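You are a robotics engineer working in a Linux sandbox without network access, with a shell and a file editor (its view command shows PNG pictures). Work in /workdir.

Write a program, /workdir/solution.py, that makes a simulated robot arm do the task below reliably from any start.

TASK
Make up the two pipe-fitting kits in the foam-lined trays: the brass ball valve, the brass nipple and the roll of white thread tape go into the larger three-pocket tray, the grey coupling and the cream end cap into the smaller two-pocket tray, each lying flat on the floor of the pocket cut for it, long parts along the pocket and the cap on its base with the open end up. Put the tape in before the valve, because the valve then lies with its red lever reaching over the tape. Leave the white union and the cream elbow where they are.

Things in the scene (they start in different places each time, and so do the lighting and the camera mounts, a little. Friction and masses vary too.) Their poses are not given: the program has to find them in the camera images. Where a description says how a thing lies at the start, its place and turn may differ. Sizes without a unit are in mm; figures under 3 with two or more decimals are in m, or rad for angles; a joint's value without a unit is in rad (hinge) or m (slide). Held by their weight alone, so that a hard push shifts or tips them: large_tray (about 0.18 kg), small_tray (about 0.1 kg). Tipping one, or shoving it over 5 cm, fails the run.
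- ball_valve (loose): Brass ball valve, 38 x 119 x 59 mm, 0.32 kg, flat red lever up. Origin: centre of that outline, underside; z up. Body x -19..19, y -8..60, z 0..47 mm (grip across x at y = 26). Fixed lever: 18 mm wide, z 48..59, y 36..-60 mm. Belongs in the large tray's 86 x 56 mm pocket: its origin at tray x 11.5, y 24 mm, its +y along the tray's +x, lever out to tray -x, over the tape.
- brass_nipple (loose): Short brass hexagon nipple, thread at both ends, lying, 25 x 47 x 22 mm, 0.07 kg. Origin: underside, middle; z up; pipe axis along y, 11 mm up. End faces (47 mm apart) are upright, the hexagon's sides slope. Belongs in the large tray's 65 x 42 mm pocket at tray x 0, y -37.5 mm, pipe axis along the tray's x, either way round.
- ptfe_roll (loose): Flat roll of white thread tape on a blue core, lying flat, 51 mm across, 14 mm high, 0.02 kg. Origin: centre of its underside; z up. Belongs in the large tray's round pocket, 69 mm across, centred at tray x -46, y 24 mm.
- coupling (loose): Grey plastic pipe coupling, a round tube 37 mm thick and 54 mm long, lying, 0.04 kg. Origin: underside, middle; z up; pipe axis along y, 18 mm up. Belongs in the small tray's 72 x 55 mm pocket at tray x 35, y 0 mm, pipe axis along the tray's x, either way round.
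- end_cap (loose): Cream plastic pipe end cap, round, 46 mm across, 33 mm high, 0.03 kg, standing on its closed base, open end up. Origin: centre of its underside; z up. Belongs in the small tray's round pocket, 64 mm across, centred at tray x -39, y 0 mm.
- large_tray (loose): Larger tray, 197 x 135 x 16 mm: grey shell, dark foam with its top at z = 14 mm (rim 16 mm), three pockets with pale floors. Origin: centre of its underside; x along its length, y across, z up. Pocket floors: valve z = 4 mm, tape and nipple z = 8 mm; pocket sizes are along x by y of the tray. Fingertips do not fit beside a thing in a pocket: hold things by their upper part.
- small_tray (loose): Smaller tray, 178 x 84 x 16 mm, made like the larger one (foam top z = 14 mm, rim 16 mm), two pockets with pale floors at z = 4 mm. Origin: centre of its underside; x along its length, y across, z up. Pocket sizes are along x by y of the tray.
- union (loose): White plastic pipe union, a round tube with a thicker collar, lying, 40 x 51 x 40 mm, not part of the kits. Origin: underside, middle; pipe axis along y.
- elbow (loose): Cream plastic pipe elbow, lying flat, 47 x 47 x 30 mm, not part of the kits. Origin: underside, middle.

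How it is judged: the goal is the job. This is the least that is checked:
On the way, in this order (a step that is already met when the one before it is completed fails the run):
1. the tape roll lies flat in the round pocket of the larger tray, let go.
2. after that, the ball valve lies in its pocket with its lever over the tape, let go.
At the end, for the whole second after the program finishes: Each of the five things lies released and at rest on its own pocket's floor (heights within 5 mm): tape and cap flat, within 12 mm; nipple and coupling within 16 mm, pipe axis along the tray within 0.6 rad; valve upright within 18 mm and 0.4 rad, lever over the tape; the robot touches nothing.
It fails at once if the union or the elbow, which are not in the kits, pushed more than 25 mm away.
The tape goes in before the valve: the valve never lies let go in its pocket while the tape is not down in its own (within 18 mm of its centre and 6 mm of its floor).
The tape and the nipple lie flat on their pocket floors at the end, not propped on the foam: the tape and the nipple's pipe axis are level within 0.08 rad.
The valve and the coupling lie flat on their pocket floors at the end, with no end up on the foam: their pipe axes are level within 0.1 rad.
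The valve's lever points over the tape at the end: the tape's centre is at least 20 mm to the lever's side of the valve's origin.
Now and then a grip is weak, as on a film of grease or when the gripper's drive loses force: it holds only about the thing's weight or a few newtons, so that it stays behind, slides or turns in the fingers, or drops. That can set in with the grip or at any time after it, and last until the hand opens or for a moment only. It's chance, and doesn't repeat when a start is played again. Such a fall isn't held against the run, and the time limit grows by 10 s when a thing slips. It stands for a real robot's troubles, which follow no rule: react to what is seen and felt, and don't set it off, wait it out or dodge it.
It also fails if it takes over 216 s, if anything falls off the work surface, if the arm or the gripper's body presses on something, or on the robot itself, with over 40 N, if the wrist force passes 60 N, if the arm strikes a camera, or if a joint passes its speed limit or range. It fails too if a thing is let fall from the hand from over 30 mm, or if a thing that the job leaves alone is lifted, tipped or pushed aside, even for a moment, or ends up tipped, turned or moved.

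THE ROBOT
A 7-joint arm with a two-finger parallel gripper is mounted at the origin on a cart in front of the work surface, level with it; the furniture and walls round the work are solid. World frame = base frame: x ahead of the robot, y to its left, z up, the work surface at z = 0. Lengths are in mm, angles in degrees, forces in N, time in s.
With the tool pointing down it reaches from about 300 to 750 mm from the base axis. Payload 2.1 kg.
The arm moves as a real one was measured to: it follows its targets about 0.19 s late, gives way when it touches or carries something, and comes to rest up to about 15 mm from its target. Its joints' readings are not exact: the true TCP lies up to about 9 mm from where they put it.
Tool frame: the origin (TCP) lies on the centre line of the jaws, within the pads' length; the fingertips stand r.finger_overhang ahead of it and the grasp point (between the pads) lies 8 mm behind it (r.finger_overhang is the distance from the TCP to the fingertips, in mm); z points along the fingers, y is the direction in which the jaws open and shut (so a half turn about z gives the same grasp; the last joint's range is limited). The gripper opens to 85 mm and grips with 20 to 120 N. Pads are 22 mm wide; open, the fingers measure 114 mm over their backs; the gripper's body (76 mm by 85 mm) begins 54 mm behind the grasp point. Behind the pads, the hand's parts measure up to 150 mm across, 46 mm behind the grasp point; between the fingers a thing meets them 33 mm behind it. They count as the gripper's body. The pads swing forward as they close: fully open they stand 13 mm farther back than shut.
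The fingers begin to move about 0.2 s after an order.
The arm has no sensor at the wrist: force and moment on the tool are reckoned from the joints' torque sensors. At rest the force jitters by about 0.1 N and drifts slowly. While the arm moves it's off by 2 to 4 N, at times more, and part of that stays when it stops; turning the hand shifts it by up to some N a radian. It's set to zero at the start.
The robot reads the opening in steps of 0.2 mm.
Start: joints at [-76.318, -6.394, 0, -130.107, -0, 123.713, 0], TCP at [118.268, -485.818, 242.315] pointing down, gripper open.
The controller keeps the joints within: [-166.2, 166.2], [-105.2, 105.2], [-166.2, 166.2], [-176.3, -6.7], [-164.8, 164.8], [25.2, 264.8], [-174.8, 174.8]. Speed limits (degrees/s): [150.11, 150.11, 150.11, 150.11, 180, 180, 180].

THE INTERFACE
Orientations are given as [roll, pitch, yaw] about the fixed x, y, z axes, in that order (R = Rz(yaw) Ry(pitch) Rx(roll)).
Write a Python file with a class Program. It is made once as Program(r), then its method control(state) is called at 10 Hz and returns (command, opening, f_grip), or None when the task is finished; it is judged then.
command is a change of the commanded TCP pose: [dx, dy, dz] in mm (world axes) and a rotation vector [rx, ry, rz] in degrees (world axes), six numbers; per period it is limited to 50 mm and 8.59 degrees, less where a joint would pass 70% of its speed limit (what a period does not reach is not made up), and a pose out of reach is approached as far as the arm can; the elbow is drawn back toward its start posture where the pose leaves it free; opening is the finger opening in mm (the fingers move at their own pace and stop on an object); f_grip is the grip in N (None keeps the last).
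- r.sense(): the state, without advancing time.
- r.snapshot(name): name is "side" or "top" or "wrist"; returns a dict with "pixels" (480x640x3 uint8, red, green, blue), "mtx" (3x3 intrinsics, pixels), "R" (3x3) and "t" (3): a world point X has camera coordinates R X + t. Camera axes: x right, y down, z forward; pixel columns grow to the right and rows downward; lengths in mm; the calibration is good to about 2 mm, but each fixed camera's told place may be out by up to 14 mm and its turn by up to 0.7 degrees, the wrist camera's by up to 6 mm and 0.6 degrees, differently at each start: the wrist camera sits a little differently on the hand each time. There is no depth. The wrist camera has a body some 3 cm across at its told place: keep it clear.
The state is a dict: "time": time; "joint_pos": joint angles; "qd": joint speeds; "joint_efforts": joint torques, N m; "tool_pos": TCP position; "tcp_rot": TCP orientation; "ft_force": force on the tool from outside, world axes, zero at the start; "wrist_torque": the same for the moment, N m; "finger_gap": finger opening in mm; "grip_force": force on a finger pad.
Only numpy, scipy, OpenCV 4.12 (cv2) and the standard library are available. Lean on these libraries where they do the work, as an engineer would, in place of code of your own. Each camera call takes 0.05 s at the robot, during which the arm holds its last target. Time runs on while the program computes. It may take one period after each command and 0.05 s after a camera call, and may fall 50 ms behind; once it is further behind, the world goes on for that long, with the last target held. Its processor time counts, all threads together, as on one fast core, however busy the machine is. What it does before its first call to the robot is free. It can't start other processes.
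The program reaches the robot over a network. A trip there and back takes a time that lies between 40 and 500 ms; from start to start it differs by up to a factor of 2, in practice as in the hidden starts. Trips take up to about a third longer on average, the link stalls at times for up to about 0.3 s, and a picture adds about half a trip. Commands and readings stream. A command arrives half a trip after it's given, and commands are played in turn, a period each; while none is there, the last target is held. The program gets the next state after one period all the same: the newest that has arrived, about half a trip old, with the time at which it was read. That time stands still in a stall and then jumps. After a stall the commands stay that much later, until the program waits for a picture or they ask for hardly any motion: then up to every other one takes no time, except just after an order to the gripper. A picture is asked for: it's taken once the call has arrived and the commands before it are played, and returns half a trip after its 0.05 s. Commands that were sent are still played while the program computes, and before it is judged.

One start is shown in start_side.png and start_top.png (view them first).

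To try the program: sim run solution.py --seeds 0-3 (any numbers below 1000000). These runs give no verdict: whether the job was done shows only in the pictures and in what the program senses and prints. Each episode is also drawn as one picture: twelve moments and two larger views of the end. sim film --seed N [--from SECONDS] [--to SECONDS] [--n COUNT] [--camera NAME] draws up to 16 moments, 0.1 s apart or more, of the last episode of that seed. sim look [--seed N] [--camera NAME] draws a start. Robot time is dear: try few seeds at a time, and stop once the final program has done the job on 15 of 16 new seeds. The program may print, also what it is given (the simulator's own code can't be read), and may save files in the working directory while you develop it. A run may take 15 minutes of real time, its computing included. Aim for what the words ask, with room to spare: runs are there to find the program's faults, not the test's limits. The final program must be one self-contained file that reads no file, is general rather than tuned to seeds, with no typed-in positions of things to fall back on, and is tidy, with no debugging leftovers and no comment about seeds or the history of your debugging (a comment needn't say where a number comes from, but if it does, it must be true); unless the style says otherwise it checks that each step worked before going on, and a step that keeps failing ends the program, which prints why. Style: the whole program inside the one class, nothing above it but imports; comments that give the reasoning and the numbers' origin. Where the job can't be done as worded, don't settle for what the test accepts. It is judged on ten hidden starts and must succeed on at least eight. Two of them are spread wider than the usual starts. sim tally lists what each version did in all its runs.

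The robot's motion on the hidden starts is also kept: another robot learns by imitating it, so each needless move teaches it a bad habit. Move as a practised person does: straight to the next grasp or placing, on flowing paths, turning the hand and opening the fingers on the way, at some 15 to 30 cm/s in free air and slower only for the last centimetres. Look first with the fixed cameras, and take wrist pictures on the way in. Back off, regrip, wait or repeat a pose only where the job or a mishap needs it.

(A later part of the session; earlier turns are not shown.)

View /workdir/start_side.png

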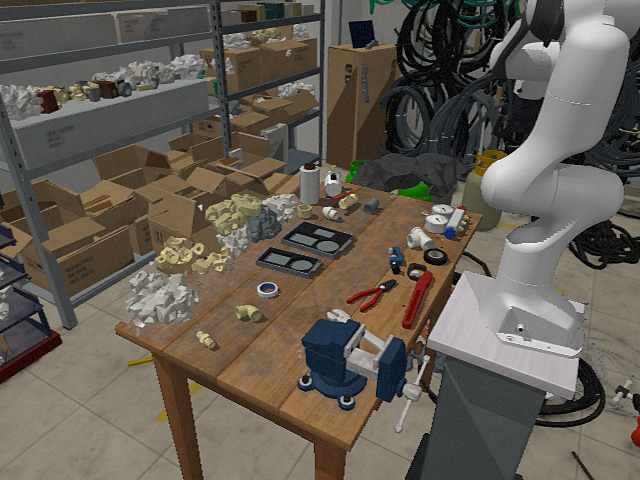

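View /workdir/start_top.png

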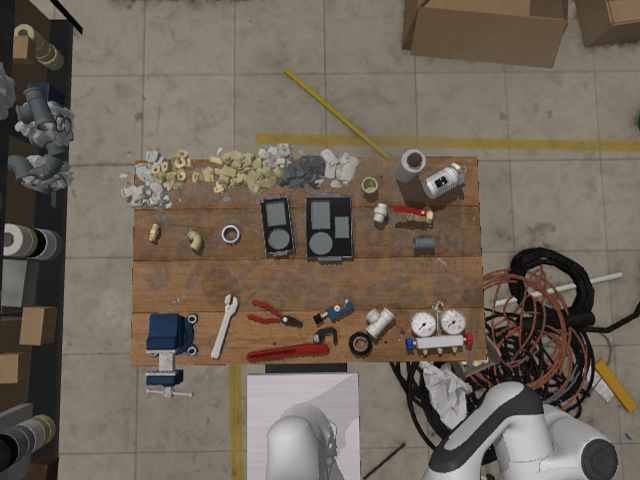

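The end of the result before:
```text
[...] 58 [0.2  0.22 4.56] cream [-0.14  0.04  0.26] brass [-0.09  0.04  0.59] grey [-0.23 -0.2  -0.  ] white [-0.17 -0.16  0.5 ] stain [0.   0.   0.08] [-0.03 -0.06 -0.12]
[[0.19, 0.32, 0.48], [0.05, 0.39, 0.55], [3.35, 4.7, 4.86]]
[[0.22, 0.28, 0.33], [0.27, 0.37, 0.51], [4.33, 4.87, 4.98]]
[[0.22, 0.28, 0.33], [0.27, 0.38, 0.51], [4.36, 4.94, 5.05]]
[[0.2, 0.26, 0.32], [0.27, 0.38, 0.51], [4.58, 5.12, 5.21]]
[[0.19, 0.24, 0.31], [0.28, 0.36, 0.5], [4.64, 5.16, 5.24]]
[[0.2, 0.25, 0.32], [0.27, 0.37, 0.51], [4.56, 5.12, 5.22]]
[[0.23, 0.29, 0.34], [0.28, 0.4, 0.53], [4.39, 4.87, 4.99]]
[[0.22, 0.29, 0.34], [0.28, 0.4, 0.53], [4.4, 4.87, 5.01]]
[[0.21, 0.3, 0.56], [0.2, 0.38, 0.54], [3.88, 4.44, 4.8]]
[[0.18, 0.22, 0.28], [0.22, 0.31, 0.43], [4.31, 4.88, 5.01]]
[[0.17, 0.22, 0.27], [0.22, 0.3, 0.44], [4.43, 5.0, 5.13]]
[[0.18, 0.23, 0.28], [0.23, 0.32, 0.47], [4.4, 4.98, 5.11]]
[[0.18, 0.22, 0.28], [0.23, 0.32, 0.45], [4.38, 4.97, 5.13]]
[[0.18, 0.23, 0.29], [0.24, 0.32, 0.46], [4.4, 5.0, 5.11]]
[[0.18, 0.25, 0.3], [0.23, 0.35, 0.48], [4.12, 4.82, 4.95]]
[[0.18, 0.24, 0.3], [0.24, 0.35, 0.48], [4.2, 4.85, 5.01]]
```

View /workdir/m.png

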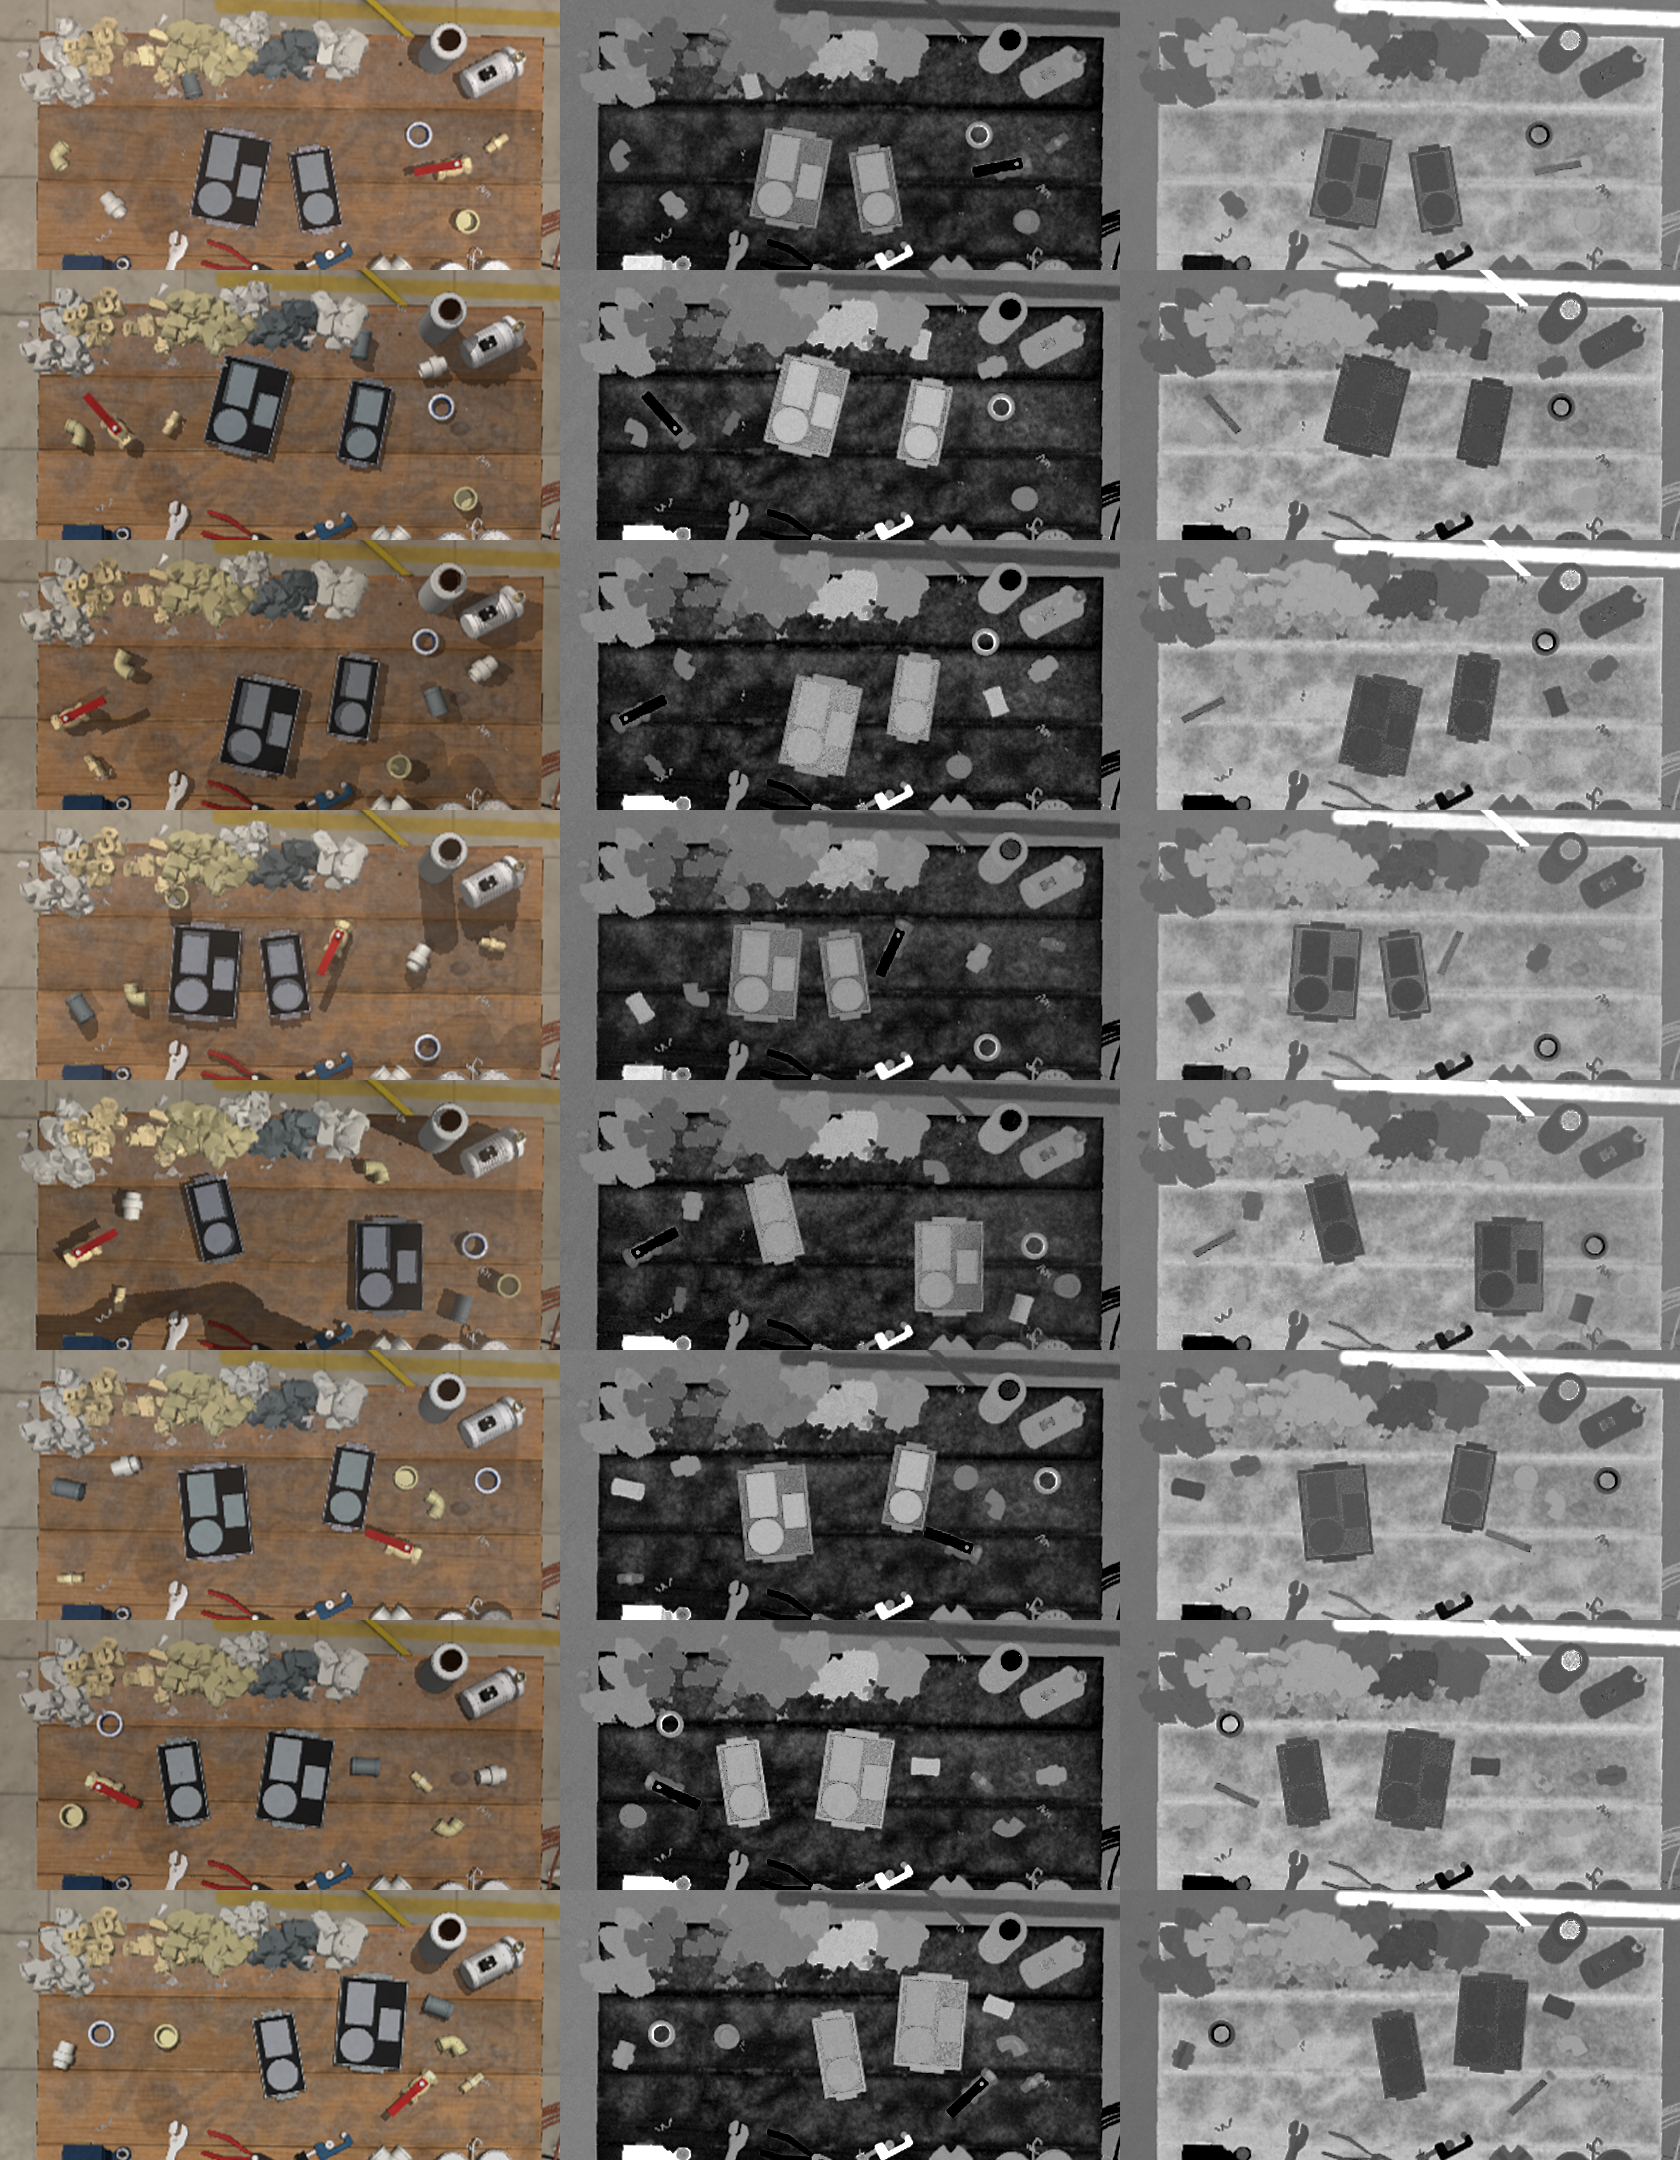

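```bash
cd /workdir; cat > vis.py <<'E'
from types import SimpleNamespace

import cv2
import numpy as np
from scipy.optimize import least_squares
from scipy.spatial.transform import Rotation


class Program:
    # ------------------------------------------------------------------ geometry

    @staticmethod
    def pose(x=0.0, y=0.0, z=0.0, yaw=0.0):
        c, s = np.cos(np.radians(yaw)), np.sin(np.radians(yaw))
        return np.array([[c, -s, 0, x], [s, c, 0, y], [0, 0, 1, z], [0, 0, 0, 1.0]])

    @staticmethod
    def frame(rotation, position):
        T = np.eye(4)
        T[:3, :3], T[:3, 3] = rotation, position
        return T

    @staticmethod
    def apply(T, points):
        return np.asarray(points, float) @ T[:3, :3].T + T[:3, 3]

    @staticmethod
    def heading(T):
        return np.degrees(np.arctan2(T[1, 0], T[0, 0]))

    @staticmethod
    def wrap(angle, period=360.0):
        return (angle + period / 2) % period - period / 2

    @staticmethod
    def ramp(value, zero, one):
        return np.clip((value - zero) / (one - zero), 0, 1)

    @staticmethod
    def box(xs, ys, zs):
        return np.array([(x, y, z) for x in xs for y in ys for z in zs], float)

    @staticmethod
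    def drum(radius, zs, x=0.0, y=0.0, sides=40):
        """Corners of an upright cylinder."""
        turn = np.linspace(0, 2 * np.pi, sides, endpoint=False)
        return np.array([(x + radius * np.cos(a), y + radius * np.sin(a), z) for z in zs for a in turn])

    def pipe(self, height, *rings, sides=24):
        """Corners of a body of revolution along y, given as (y, radius) rings."""
        return np.vstack([self.drum(r, [y], y=height, sides=sides)[:, [0, 2, 1]] for y, r in rings])

    # ------------------------------------------------------------------ shapes

    def build_models(self):
        box, drum, pipe = self.box, self.drum, self.pipe

        def model(level, period, *layers):
            return SimpleNamespace(level=level, period=period, layers=layers)

        def solid(colour, *pieces):
            return SimpleNamespace(colour=colour, pieces=pieces, hollow=False)

        def pocket(mouth, floor):
            return SimpleNamespace(colour="pale", pieces=(mouth, mouth * [1, 1, 0] + [0, 0, floor]), hollow=True)

        def oblong(x, y, length, width):
            return box([x - length / 2, x + length / 2], [y - width / 2, y + width / 2], [14])

        def shell(length, width):
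            return solid("neutral", box([9 - length / 2, length / 2 - 9], [-width / 2, width / 2], [0, 16]),
                         box([-length / 2, length / 2], [-width / 4, width / 4], [11, 14]))

        leg = pipe(15, (-6, 15), (-23.5, 15)) + [8.5, 0, 0]
        bend = pipe(15, (0, 14)) @ self.pose(yaw=45)[:3, :3].T + [4, 4, 0]
        mirror = [1, 0, 2]
        return {
            "large tray": model(12, 360, shell(197, 135), pocket(drum(34.5, [14], -46, 24), 8),
                                pocket(oblong(37.5, 24, 86, 56), 4), pocket(oblong(0, -37.5, 65, 42), 8)),
            "small tray": model(12, 360, shell(178, 84), pocket(drum(32, [14], -39, 0), 4),
                                pocket(oblong(35, 0, 72, 55), 4)),
            "valve": model(50, 360,
                           solid("yellow", pipe(19, (-8, 18.5), (3, 18.5), sides=6),
                                 pipe(19, (49, 18.5), (60, 18.5), sides=6),
                                 pipe(19, (3, 14), (49, 14)),
                                 pipe(19, (9, 14), (17, 17.7), (26, 19), (35, 17.7), (43, 14))),
                           solid("red", box([-9, 9], [12, 36], [48, 51]), box([-9, 9], [-60, 2], [54, 57]),
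                                 np.vstack([box([-9, 9], [12], [48, 51]), box([-9, 9], [2], [54, 57])]))),
            "tape": model(12, 0, solid("white", drum(25.5, [0, 14])), solid("blue", drum(20, [14]))),
            "nipple": model(11, 180, solid("brass", pipe(11, (-23.5, 9.5), (23.5, 9.5)),
                                           pipe(11, (-6, 12.6), (6, 12.6), sides=6))),
            "coupling": model(18, 180, solid("grey", pipe(18.5, (-27, 17.5), (27, 17.5)),
                                             pipe(18.5, (-27, 18.5), (-20, 18.5)),
                                             pipe(18.5, (20, 18.5), (27, 18.5)))),
            "cap": model(25, 0, solid("cream", drum(23, [0, 33]))),
            "elbow": model(15, 360, solid("cream", leg, leg[:, mirror],
                                          np.vstack([leg[:24], bend]), np.vstack([leg[:24, mirror], bend]))),
        }

    # ------------------------------------------------------------------ pictures

    def colours(self, pixels):
        ramp = self.ramp
        image = pixels.astype(np.float32)
        red, green, blue = cv2.split(cv2.log(image + 8))
        a, b = red - green, green - blue
        light = cv2.transform(image, np.full((1, 3), 1 / 3))
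        sa, sb = a[::4, ::4], b[::4, ::4]
        wood = (sa > 0.15) & (sa < 0.45) & (sb > 0.15)
        wa, wb = (np.median(sa[wood]), np.median(sb[wood])) if wood.sum() > 200 else (0.25, 0.33)
        a, b = a / np.float32(wa), b / np.float32(wb)
        tinted = ramp(b, 0.45, 0.8)
        yellow = ramp(b - a, 0.25, 0.6) * tinted
        neutral = ramp(a, 0.65, 0.3) * (1 - tinted)
        return dict(yellow=yellow, brass=yellow, cream=ramp(b - a, 0.4, 0.8) * tinted, neutral=neutral,
                    red=ramp(a, 1.8, 3.0), blue=ramp(a + b, -0.5, -1.3) * ramp(light, 15, 30),
                    grey=ramp(a, 0.12, -0.12) * ramp(a + b, -1.3, -0.8) * ramp(light, 25, 45),
                    white=neutral * ramp(light, 60, 110),
                    pale=np.clip(1.5 - 90 / (light + 35), 0, 1.1) * (1 - tinted),
                    dark=ramp(light, 60, 30))

    def make_view(self, shot):
        return SimpleNamespace(image=shot["pixels"].astype(np.float32), colour=self.colours(shot["pixels"]),
                               P=shot["mtx"] @ np.c_[shot["R"], shot["t"]],
                               clear=np.ones(shot["pixels"].shape[:2], np.float32))

    @staticmethod
    def project(P, points):
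        h = points @ P[:, :3].T + P[:, 3]
        return h[:, :2] / h[:, 2:]

    @staticmethod
    def sample(image, uv):
        return cv2.remap(image, uv.astype(np.float32), None, cv2.INTER_LINEAR)

    def outline(self, P, model, spacing):
        """Visible outline of a model: for each layer its colour, 3D points and outward image normals."""
        def hull(points):
            uv = self.project(P, points)
            order = cv2.convexHull(uv.astype(np.float32), returnPoints=False).ravel()
            step = np.roll(uv[order], -1, 0) - uv[order]
            length = np.linalg.norm(step, axis=1) + 1e-9
            normal = step[:, ::-1] * [1, -1] / length[:, None]
            ends = np.cumsum(length)
            along = np.arange(spacing / 2, ends[-1], spacing)
            side = np.searchsorted(ends, along)
            share = ((ends[side] - along) / length[side])[:, None]
            spots = share * points[order][side] + (1 - share) * np.roll(points[order], -1, 0)[side]
            return spots, normal[side], normal, np.sum(normal * uv[order], axis=1)

        hulls = [[hull(piece) for piece in layer.pieces] for layer in model.layers]
        result = []
        for i, layer in enumerate(model.layers):
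            above = [h for later, hs in zip(model.layers[i + 1:], hulls[i + 1:]) if not later.hollow for h in hs]
            points, normals = [], []
            for own in hulls[i]:
                uv = self.project(P, own[0])
                keep = np.ones(len(uv), bool)
                for other in hulls[i] + ([] if layer.hollow else above):
                    if other is not own:
                        depth = (uv @ other[2].T - other[3]).max(axis=1)
                        keep &= depth < 0.05 if layer.hollow else depth > 0.05
                points.append(own[0][keep])
                normals.append(own[1][keep])
            result.append((layer.colour, np.vstack(points), np.vstack(normals)))
        return result

    def edges(self, view, model, T, reach, spacing):
        P = view.P @ T
        steps = np.arange(-reach - 3, reach + 4)
        found = []
        for colour, points, normals in self.outline(P, model, spacing):
            if not len(points):
                continue
            uv = self.project(P, points)
            line = uv[:, None] + steps[:, None] * normals[:, None]
            seen = self.sample(view.clear, line)[:, reach:reach + 7].min(axis=1) > 0.99
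            value = self.sample(view.colour[colour], line) 
            drop = (value[:, 1:-5] + value[:, 2:-4] - value[:, 4:-2] - value[:, 5:-1]) / 2
            best = np.argmax(drop - 0.01 * np.abs(steps[3:-3]), axis=1)
            rows = np.arange(len(uv))
            slope = np.linalg.norm(np.diff(self.sample(view.image, line), axis=1), axis=2) ** 2 + 1e-6
            near = best[:, None] + np.arange(1, 5)
            weight = slope[rows[:, None], near]
            shift = np.sum(weight * (steps[near] + 0.5), axis=1) / weight.sum(axis=1)
            found.append(np.c_[points, normals, uv + shift[:, None] * normals, drop[rows, best],
                               drop[:, reach], seen])
        found = np.vstack(found)
        return found[found[:, 9] > 0, :9], len(found)

    def fit(self, view, model, T, spread, reaches=(10, 5, 2), spacing=4.0):
        """Slide and turn a model from pose T until its outline lies on the picture's edges."""
        spread = np.asarray(spread, float)
        free = spread > 0

        def moved(x):
            change = np.zeros(6)
            change[free] = x * spread[free]
            turn = cv2.Rodrigues(np.radians(change[3:]))[0]
            return self.frame(turn @ T[:3, :3], T[:3, 3] + change[:3])

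        x = np.zeros(free.sum())
        for reach in reaches:
            found, _ = self.edges(view, model, moved(x), reach, spacing)
            found = found[found[:, 7] > 0.2]
            if len(found) < 8:
                break

            def misfit(x):
                off = np.sum((self.project(view.P @ moved(x), found[:, :3]) - found[:, 5:7]) * found[:, 3:5], axis=1)
                return np.r_[off * found[:, 7], x * 0.3]

            x = least_squares(misfit, x, loss="cauchy", f_scale=reach / 4, xtol=1e-2, ftol=1e-3, max_nfev=8).x
        found, total = self.edges(view, model, moved(x), 1, spacing)
        return moved(x), found[:, 8].sum() / max(len(found), 0.3 * total)

    def flatten(self, view, image, corner, size, cell, level):
        """The picture as a map of the plane z = level; columns run along x and rows along y."""
        grid = np.array([[cell, 0, corner[0]], [0, cell, corner[1]], [0, 0, level], [0, 0, 1.0]])
        return cv2.warpPerspective(image, view.P @ grid, size, flags=cv2.INTER_LINEAR | cv2.WARP_INVERSE_MAP)

    def search(self, view, model, centre, half, yaws, cell, count, floor=0.0, eye=None):
        span = max(np.abs(p[:, :2]).max() for layer in model.layers for p in layer.pieces)
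        pad = int((1.25 * span + 14) / cell)
        cells = (np.asarray(half) / cell).astype(int)
        corner = np.asarray(centre[:2]) - (cells + pad) * cell
        size = tuple(int(n) for n in 2 * (cells + pad) + 1)
        level = floor + model.level
        clear = self.flatten(view, view.clear, corner, size, cell, level)
        maps = {c: (self.flatten(view, view.colour[c], corner, size, cell, level) - 0.4) * clear
                for c in {layer.colour for layer in model.layers}}
        eye = np.array([0, 0, 1e5]) if eye is None else eye - [centre[0], centre[1], floor]
        disc = cv2.getStructuringElement(cv2.MORPH_ELLIPSE, (2 * round(6 / cell) + 1,) * 2)
        scores = []
        for yaw in yaws:
            masks = {c: np.zeros((2 * pad + 1,) * 2, np.uint8) for c in maps}
            for layer in model.layers:
                for piece in layer.pieces[:1] if layer.hollow else layer.pieces:
                    p = self.apply(self.pose(yaw=yaw), piece)
                    flat = eye[:2] + (p - eye)[:, :2] * (model.level - eye[2]) / (p - eye)[:, 2:]
                    polygon = cv2.convexHull(np.int32((flat / cell + pad) * 16))
                    for c, mask in masks.items():
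                        if c == layer.colour or not layer.hollow:
                            cv2.fillConvexPoly(mask, polygon, int(c == layer.colour), shift=4)
            score = 0
            for c, mask in masks.items():
                ring = cv2.dilate(mask, disc) - mask
                if c == "blue":
                    mask = mask - cv2.erode(mask, disc)
                kernel = np.float32(mask / mask.sum() - ring / ring.sum())
                score = score + cv2.matchTemplate(maps[c], kernel, cv2.TM_CCORR)
            scores.append(score / len(masks))
        scores = np.array(scores)
        best = scores.max(axis=0)
        poses = []
        for _ in range(count):
            _, peak, _, (i, j) = cv2.minMaxLoc(best)
            x, y = corner + (np.array([i, j]) + pad) * cell
            poses.append((self.pose(x, y, floor, yaws[scores[:, j, i].argmax()]), peak))
            cv2.circle(best, (i, j), int(20 / cell), -1, -1)
        return poses
E
cat > t_top.py <<'E'
import pickle,cv2,numpy as np,time,sys
cv2.setNumThreads(1)
from vis import Program
p=Program();M=p.build_models()
T=pickle.load(open('tops.pkl','rb'))
def draw(img,P,m,T,c,k=1,o=(0,0)):
    for _,pts,n in p.outline(P@T,m,2/k):
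        for u in p.project(P@T,pts): cv2.circle(img,tuple(np.int32((u-o+.5)*k-.5+.5)),0,c,-1)
def survey(v):
    c=[]
    for n,m in M.items():
        tray='tray' in n
        yaws=np.arange(0,m.period or 1,6 if tray else 10 if n=='valve' else 20)
        for T,s in p.search(v,m,(560,0),(190,300 if tray else 470),yaws,5 if tray else 2.5,2 if tray or n in('valve','tape') else 4):
            T2,q=p.fit(v,m,T,[10,10,0,0,0,10 if m.period else 0],(3,2),1.5)
            c.append((q,s,n,T2))
    return c
if __name__=='__main__':
  ims=[]
  for s in range(int(sys.argv[1]),int(sys.argv[2])):
    t=time.process_time();v=p.make_view(T[s]);c=survey(v);t=time.process_time()-t
    img=cv2.resize(T[s]['pixels'][135:300,120:500,::-1],None,fx=2.5,fy=2.5,interpolation=cv2.INTER_CUBIC)
    txt=''
    for n in M:
        cc=sorted([x for x in c if x[2]==n],key=lambda x:-x[0]-x[1])
        txt+=' %s %.2f/%.2f (%.2f/%.2f)'%(n[:3],*cc[0][:2],*cc[1][:2])
        draw(img,v.P,M[n],cc[0][3],(0,255,0) if n!='elbow' else (255,0,255),2.5,(120,135))
    cv2.putText(img,str(s),(5,20),0,.7,(0,255,255),2)
    print(s,'%.2f'%t,txt);ims.append(img)
  cv2.imwrite('m.png',np.vstack([np.hstack(ims[i:i+2]) for i in range(0,len(ims),2)]))
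E
OMP_NUM_THREADS=1 python3 t_top.py 6 16
```

View /workdir/m.png

```text
6 0.49  lar 0.74/0.63 (0.29/0.39) sma 0.69/0.64 (0.37/0.46) val 0.64/0.44 (0.49/0.37) tap 0.67/0.46 (0.28/0.10) nip 0.57/0.58 (0.61/0.53) cou 0.82/0.66 (0.54/0.57) cap 0.54/0.54 (0.36/0.37) elb 0.47/0.52 (0.33/0.42)
7 0.48  lar 0.92/0.80 (0.33/0.49) sma 0.91/0.79 (0.46/0.51) val 0.66/0.46 (0.43/0.31) tap 0.62/0.46 (0.29/0.10) nip 0.65/0.58 (0.59/0.51) cou 0.85/0.81 (0.55/0.52) cap 0.57/0.51 (0.38/0.41) elb 0.64/0.58 (0.39/0.45)
8 0.48  lar 0.87/0.79 (0.40/0.47) sma 0.87/0.75 (0.47/0.48) val 0.68/0.47 (0.42/0.32) tap 0.62/0.41 (0.27/0.10) nip 0.61/0.57 (0.47/0.52) cou 0.84/0.72 (0.39/0.36) cap 0.80/0.78 (0.44/0.45) elb 0.63/0.62 (0.51/0.59)
9 0.48  lar 0.90/0.77 (0.41/0.51) sma 0.91/0.76 (0.49/0.57) val 0.74/0.45 (0.52/0.34) tap 0.65/0.48 (0.27/0.10) nip 0.56/0.56 (0.49/0.47) cou 0.82/0.74 (0.44/0.47) cap 0.67/0.74 (0.37/0.43) elb 0.64/0.61 (0.48/0.59)
10 0.48  lar 0.70/0.63 (0.33/0.44) sma 0.70/0.61 (0.36/0.45) val 0.61/0.48 (0.43/0.35) tap 0.64/0.44 (0.23/0.10) nip 0.57/0.57 (0.49/0.50) cou 0.50/0.57 (0.50/0.41) cap 0.44/0.53 (0.28/0.31) elb 0.54/0.44 (0.33/0.43)
11 0.49  lar 0.84/0.72 (0.29/0.46) sma 0.86/0.76 (0.47/0.54) val 0.62/0.50 (0.45/0.36) tap 0.67/0.54 (0.34/0.14) nip 0.59/0.55 (0.57/0.47) cou 0.67/0.63 (0.57/0.52) cap 0.54/0.52 (0.32/0.39) elb 0.55/0.54 (0.35/0.42)
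12 0.49  lar 0.95/0.78 (0.43/0.53) sma 0.94/0.84 (0.48/0.55) val 0.68/0.49 (0.48/0.36) tap 0.64/0.43 (0.24/0.10) nip 0.60/0.56 (0.60/0.50) cou 0.88/0.65 (0.40/0.46) cap 0.51/0.57 (0.43/0.40) elb 0.67/0.58 (0.42/0.48)
13 0.53  lar 0.77/0.73 (0.36/0.42) sma 0.74/0.57 (0.40/0.43) val 0.69/0.46 (0.44/0.36) tap 0.62/0.47 (0.28/0.10) nip 0.69/0.58 (0.60/0.57) cou 0.83/0.69 (0.49/0.57) cap 0.58/0.69 (0.46/0.44) elb 0.73/0.64 (0.42/0.53)
14 0.53  lar 0.89/0.76 (0.42/0.48) sma 0.90/0.79 (0.44/0.51) val 0.63/0.52 (0.48/0.36) tap 0.67/0.46 (0.27/0.11) nip 0.58/0.56 (0.42/0.49) cou 0.83/0.79 (0.52/0.53) cap 0.40/0.47 (0.33/0.33) elb 0.52/0.50 (0.32/0.38)
15 0.56  lar 0.70/0.56 (0.26/0.39) sma 0.66/0.58 (0.35/0.49) val 0.65/0.47 (0.45/0.35) tap 0.58/0.38 (0.24/0.09) nip 0.51/0.55 (0.57/0.45) cou 0.65/0.70 (0.55/0.58) cap 0.60/0.68 (0.34/0.42) elb 0.56/0.54 (0.45/0.55)
```

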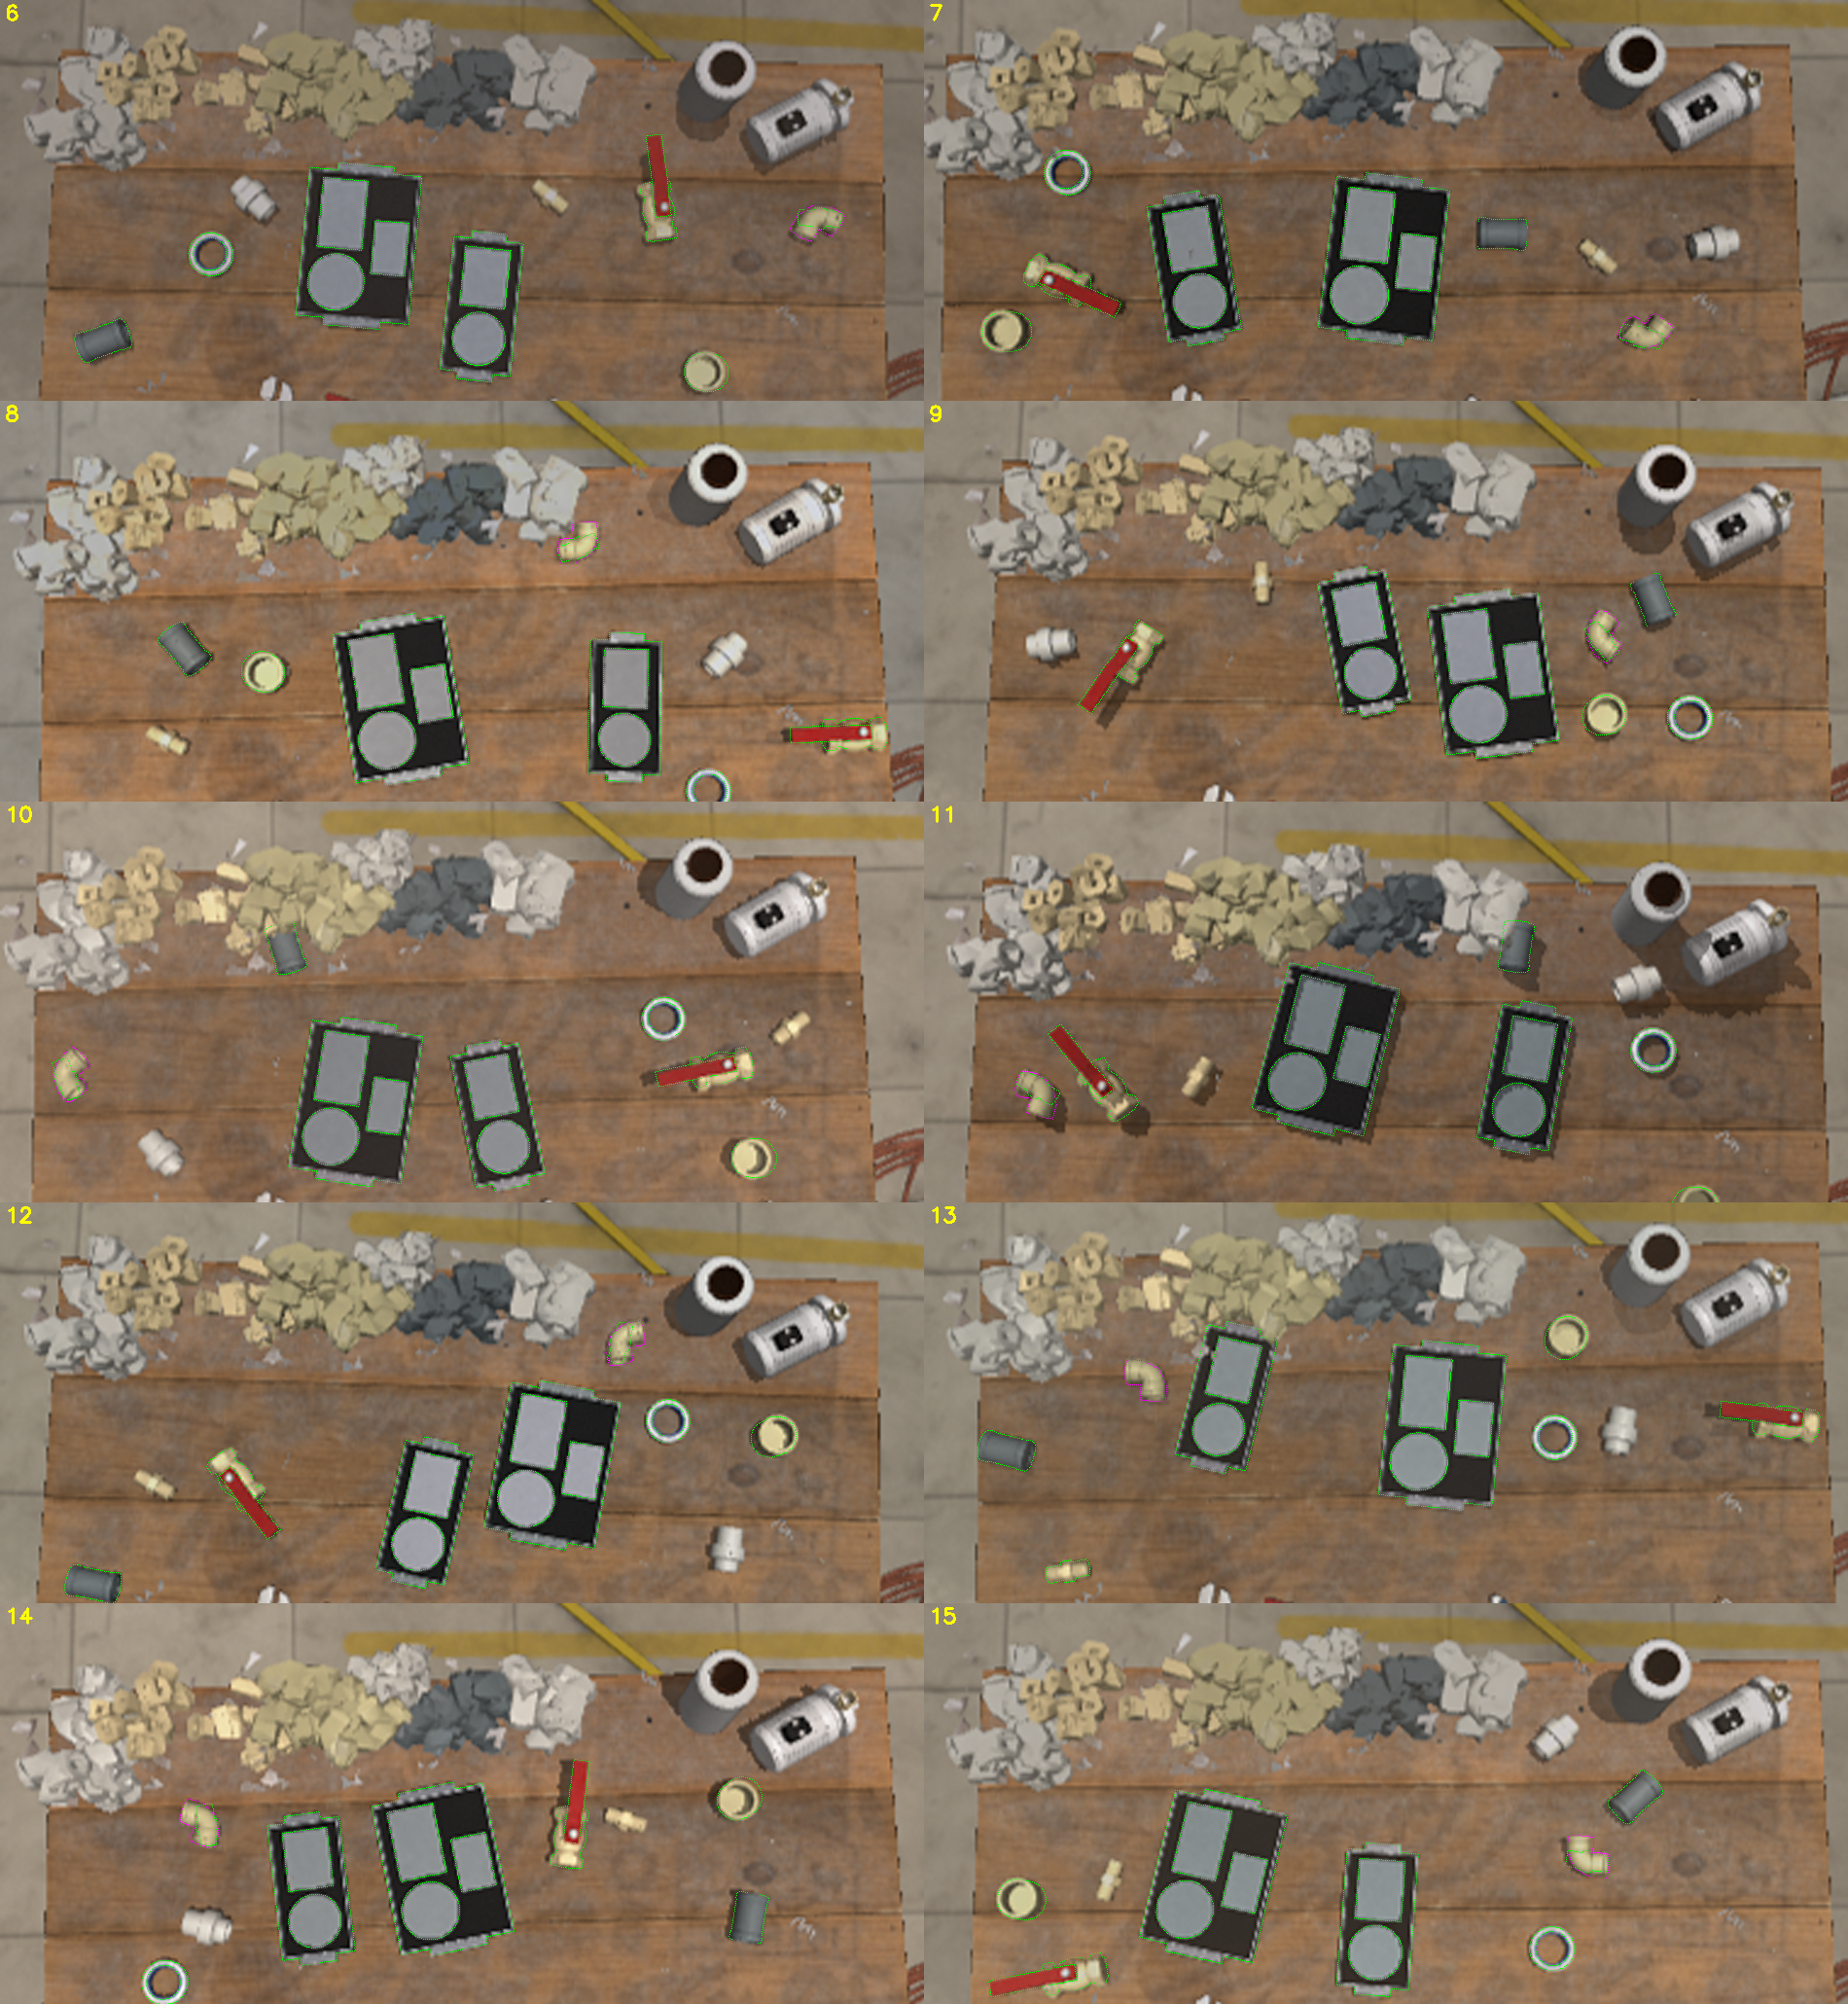

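```bash
cd /workdir; cat > col2.py <<'E'
import pickle,cv2,numpy as np
np.set_printoptions(precision=2,suppress=True,linewidth=200)
T=pickle.load(open('tops.pkl','rb'))
def ab(p):
    L=np.log(p.astype('f4')+8);a,b=L[...,0]-L[...,1],L[...,1]-L[...,2];w=(a>.15)&(a<.45)&(b>.15)
    return np.dstack([a/np.median(a[w]),b/np.median(b[w]),p.mean(2)/100]),np.median(a[w]),np.median(b[w])
k=1900/1848
for s,pts in {6:[(550,196),(812,220),(705,372),(103,340)],7:[(1597,257),(1645,335),(1005,330),(1500,233)],8:[(167,740),(580,545),(264,672),(184,648)],10:[(792,1027),(68,1075),(752,1158),(287,952)],11:[(1198,1076),(1038,1092),(1038,1092),(1515,947)],14:[(625,1820),(202,1822),(738,1798),(748,1917)],15:[(1110,1880),(1582,1857),(1018,1898),(1635,1797)]}.items():
    f,wa,wb=ab(T[s]['pixels']);o=[]
    for u,v in pts:
        u=int((u*k%950)/2.5+120);v=int((v*k%412)/2.5+135);o.append(np.median(f[v-2:v+3,u-2:u+3].reshape(-1,3),0))
    print(s,round(wa,2),round(wb,2),*o,np.percentile((f[...,1]-f[...,0])[205:290,160:470],[50,90,97]))
W=[[s[1]['pixels'] for s in pickle.load(open(f'd/probe{k}.pkl','rb'))[1] if s[0]=='wrist'] for k in (0,1)]
for n,k,i,u,v in [('nip',0,7,420,150),('nip',1,2,180,180),('niplit',1,1,410,240),('cap',0,7,255,270),('capsh',0,7,235,305),('elb',1,7,220,60),('cou',1,7,445,380),('coush',0,1,320,215),('val',1,7,345,285),('floor',1,3,490,240),('floorsh',1,2,390,80),('foam',1,3,370,380),('foam',0,3,260,290),('tape',1,1,120,185),('woodb',0,4,400,30),('woodb',1,4,200,30)]:
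    f,wa,wb=ab(W[k][i]);print(n,round(wa,2),round(wb,2),np.median(f[v-3:v+4,u-3:u+4].reshape(-1,3),0),np.percentile((f[...,1]-f[...,0])[:300],[50,90,97]))
E
python3 col2.py
```

```text
6 0.21 0.26 [0.21 0.23 1.66] [0.25 0.96 1.6 ] [0.15 0.8  1.66] [-0.17 -0.07  1.08] [-0.15 -0.03  0.1 ]
7 0.22 0.27 [0.21 0.64 1.64] [0.3  0.99 1.56] [0.29 0.97 1.7 ] [-0.24 -0.03  1.09] [-0.09  0.09  0.21]
8 0.25 0.29 [0.04 0.37 1.94] [0.17 1.06 1.85] [-0.04  0.9   1.98] [-0.11  0.1   1.27] [-0.06  0.08  0.18]
10 0.22 0.26 [0.27 0.99 2.08] [0.35 1.   1.74] [0.28 0.99 2.  ] [-0.11  0.03  1.19] [-0.15 -0.02  0.05]
11 0.22 0.26 [0.52 0.99 1.82] [0.32 1.   1.6 ] [0.32 1.   1.6 ] [-0.2  -0.03  1.07] [-0.13  0.12  0.24]
14 0.22 0.27 [0.39 0.98 2.03] [0.35 0.99 1.8 ] [0.35 0.98 1.9 ] [-0.17  0.    1.12] [-0.12  0.08  0.24]
15 0.22 0.27 [0.18 0.49 1.87] [0.15 0.93 1.85] [0.11 0.94 1.89] [-0.14  0.05  1.31] [-0.09  0.18  0.27]
nip 0.29 0.4 [0.45 0.98 1.67] [0.03 0.39 0.58]
nip 0.22 0.31 [0.37 1.07 1.71] [0.07 0.35 0.59]
niplit 0.22 0.31 [0.12 0.74 2.28] [0.06 0.28 0.42]
cap 0.29 0.4 [0.05 0.6  2.31] [0.03 0.39 0.58]
capsh 0.29 0.4 [0.3  0.99 1.05] [0.03 0.39 0.58]
elb 0.24 0.35 [0.16 1.   1.27] [0.02 0.3  0.79]
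cou 0.24 0.35 [-0.49 -0.06  1.43] [0.02 0.3  0.79]
coush 0.28 0.38 [-0.08  0.12  0.81] [0.03 0.23 0.31]
val 0.24 0.35 [0.37 0.99 1.41] [0.02 0.3  0.79]
floor 0.23 0.32 [-0.27 -0.05  2.25] [0.1  0.31 0.41]
floorsh 0.22 0.31 [-0.42 -0.13  1.15] [0.07 0.35 0.59]
foam 0.23 0.32 [-0.08  0.05  0.5 ] [0.1  0.31 0.41]
foam 0.26 0.38 [0.18 0.04 0.55] [-0.03  0.16  0.28]
tape 0.22 0.31 [-0.19 -0.06  1.53] [0.06 0.28 0.42]
woodb 0.24 0.37 [1.34 1.36 1.25] [-0.02  0.27  0.4 ]
woodb 0.22 0.32 [0.83 0.77 1.61] [0.04 0.31 0.48]
```

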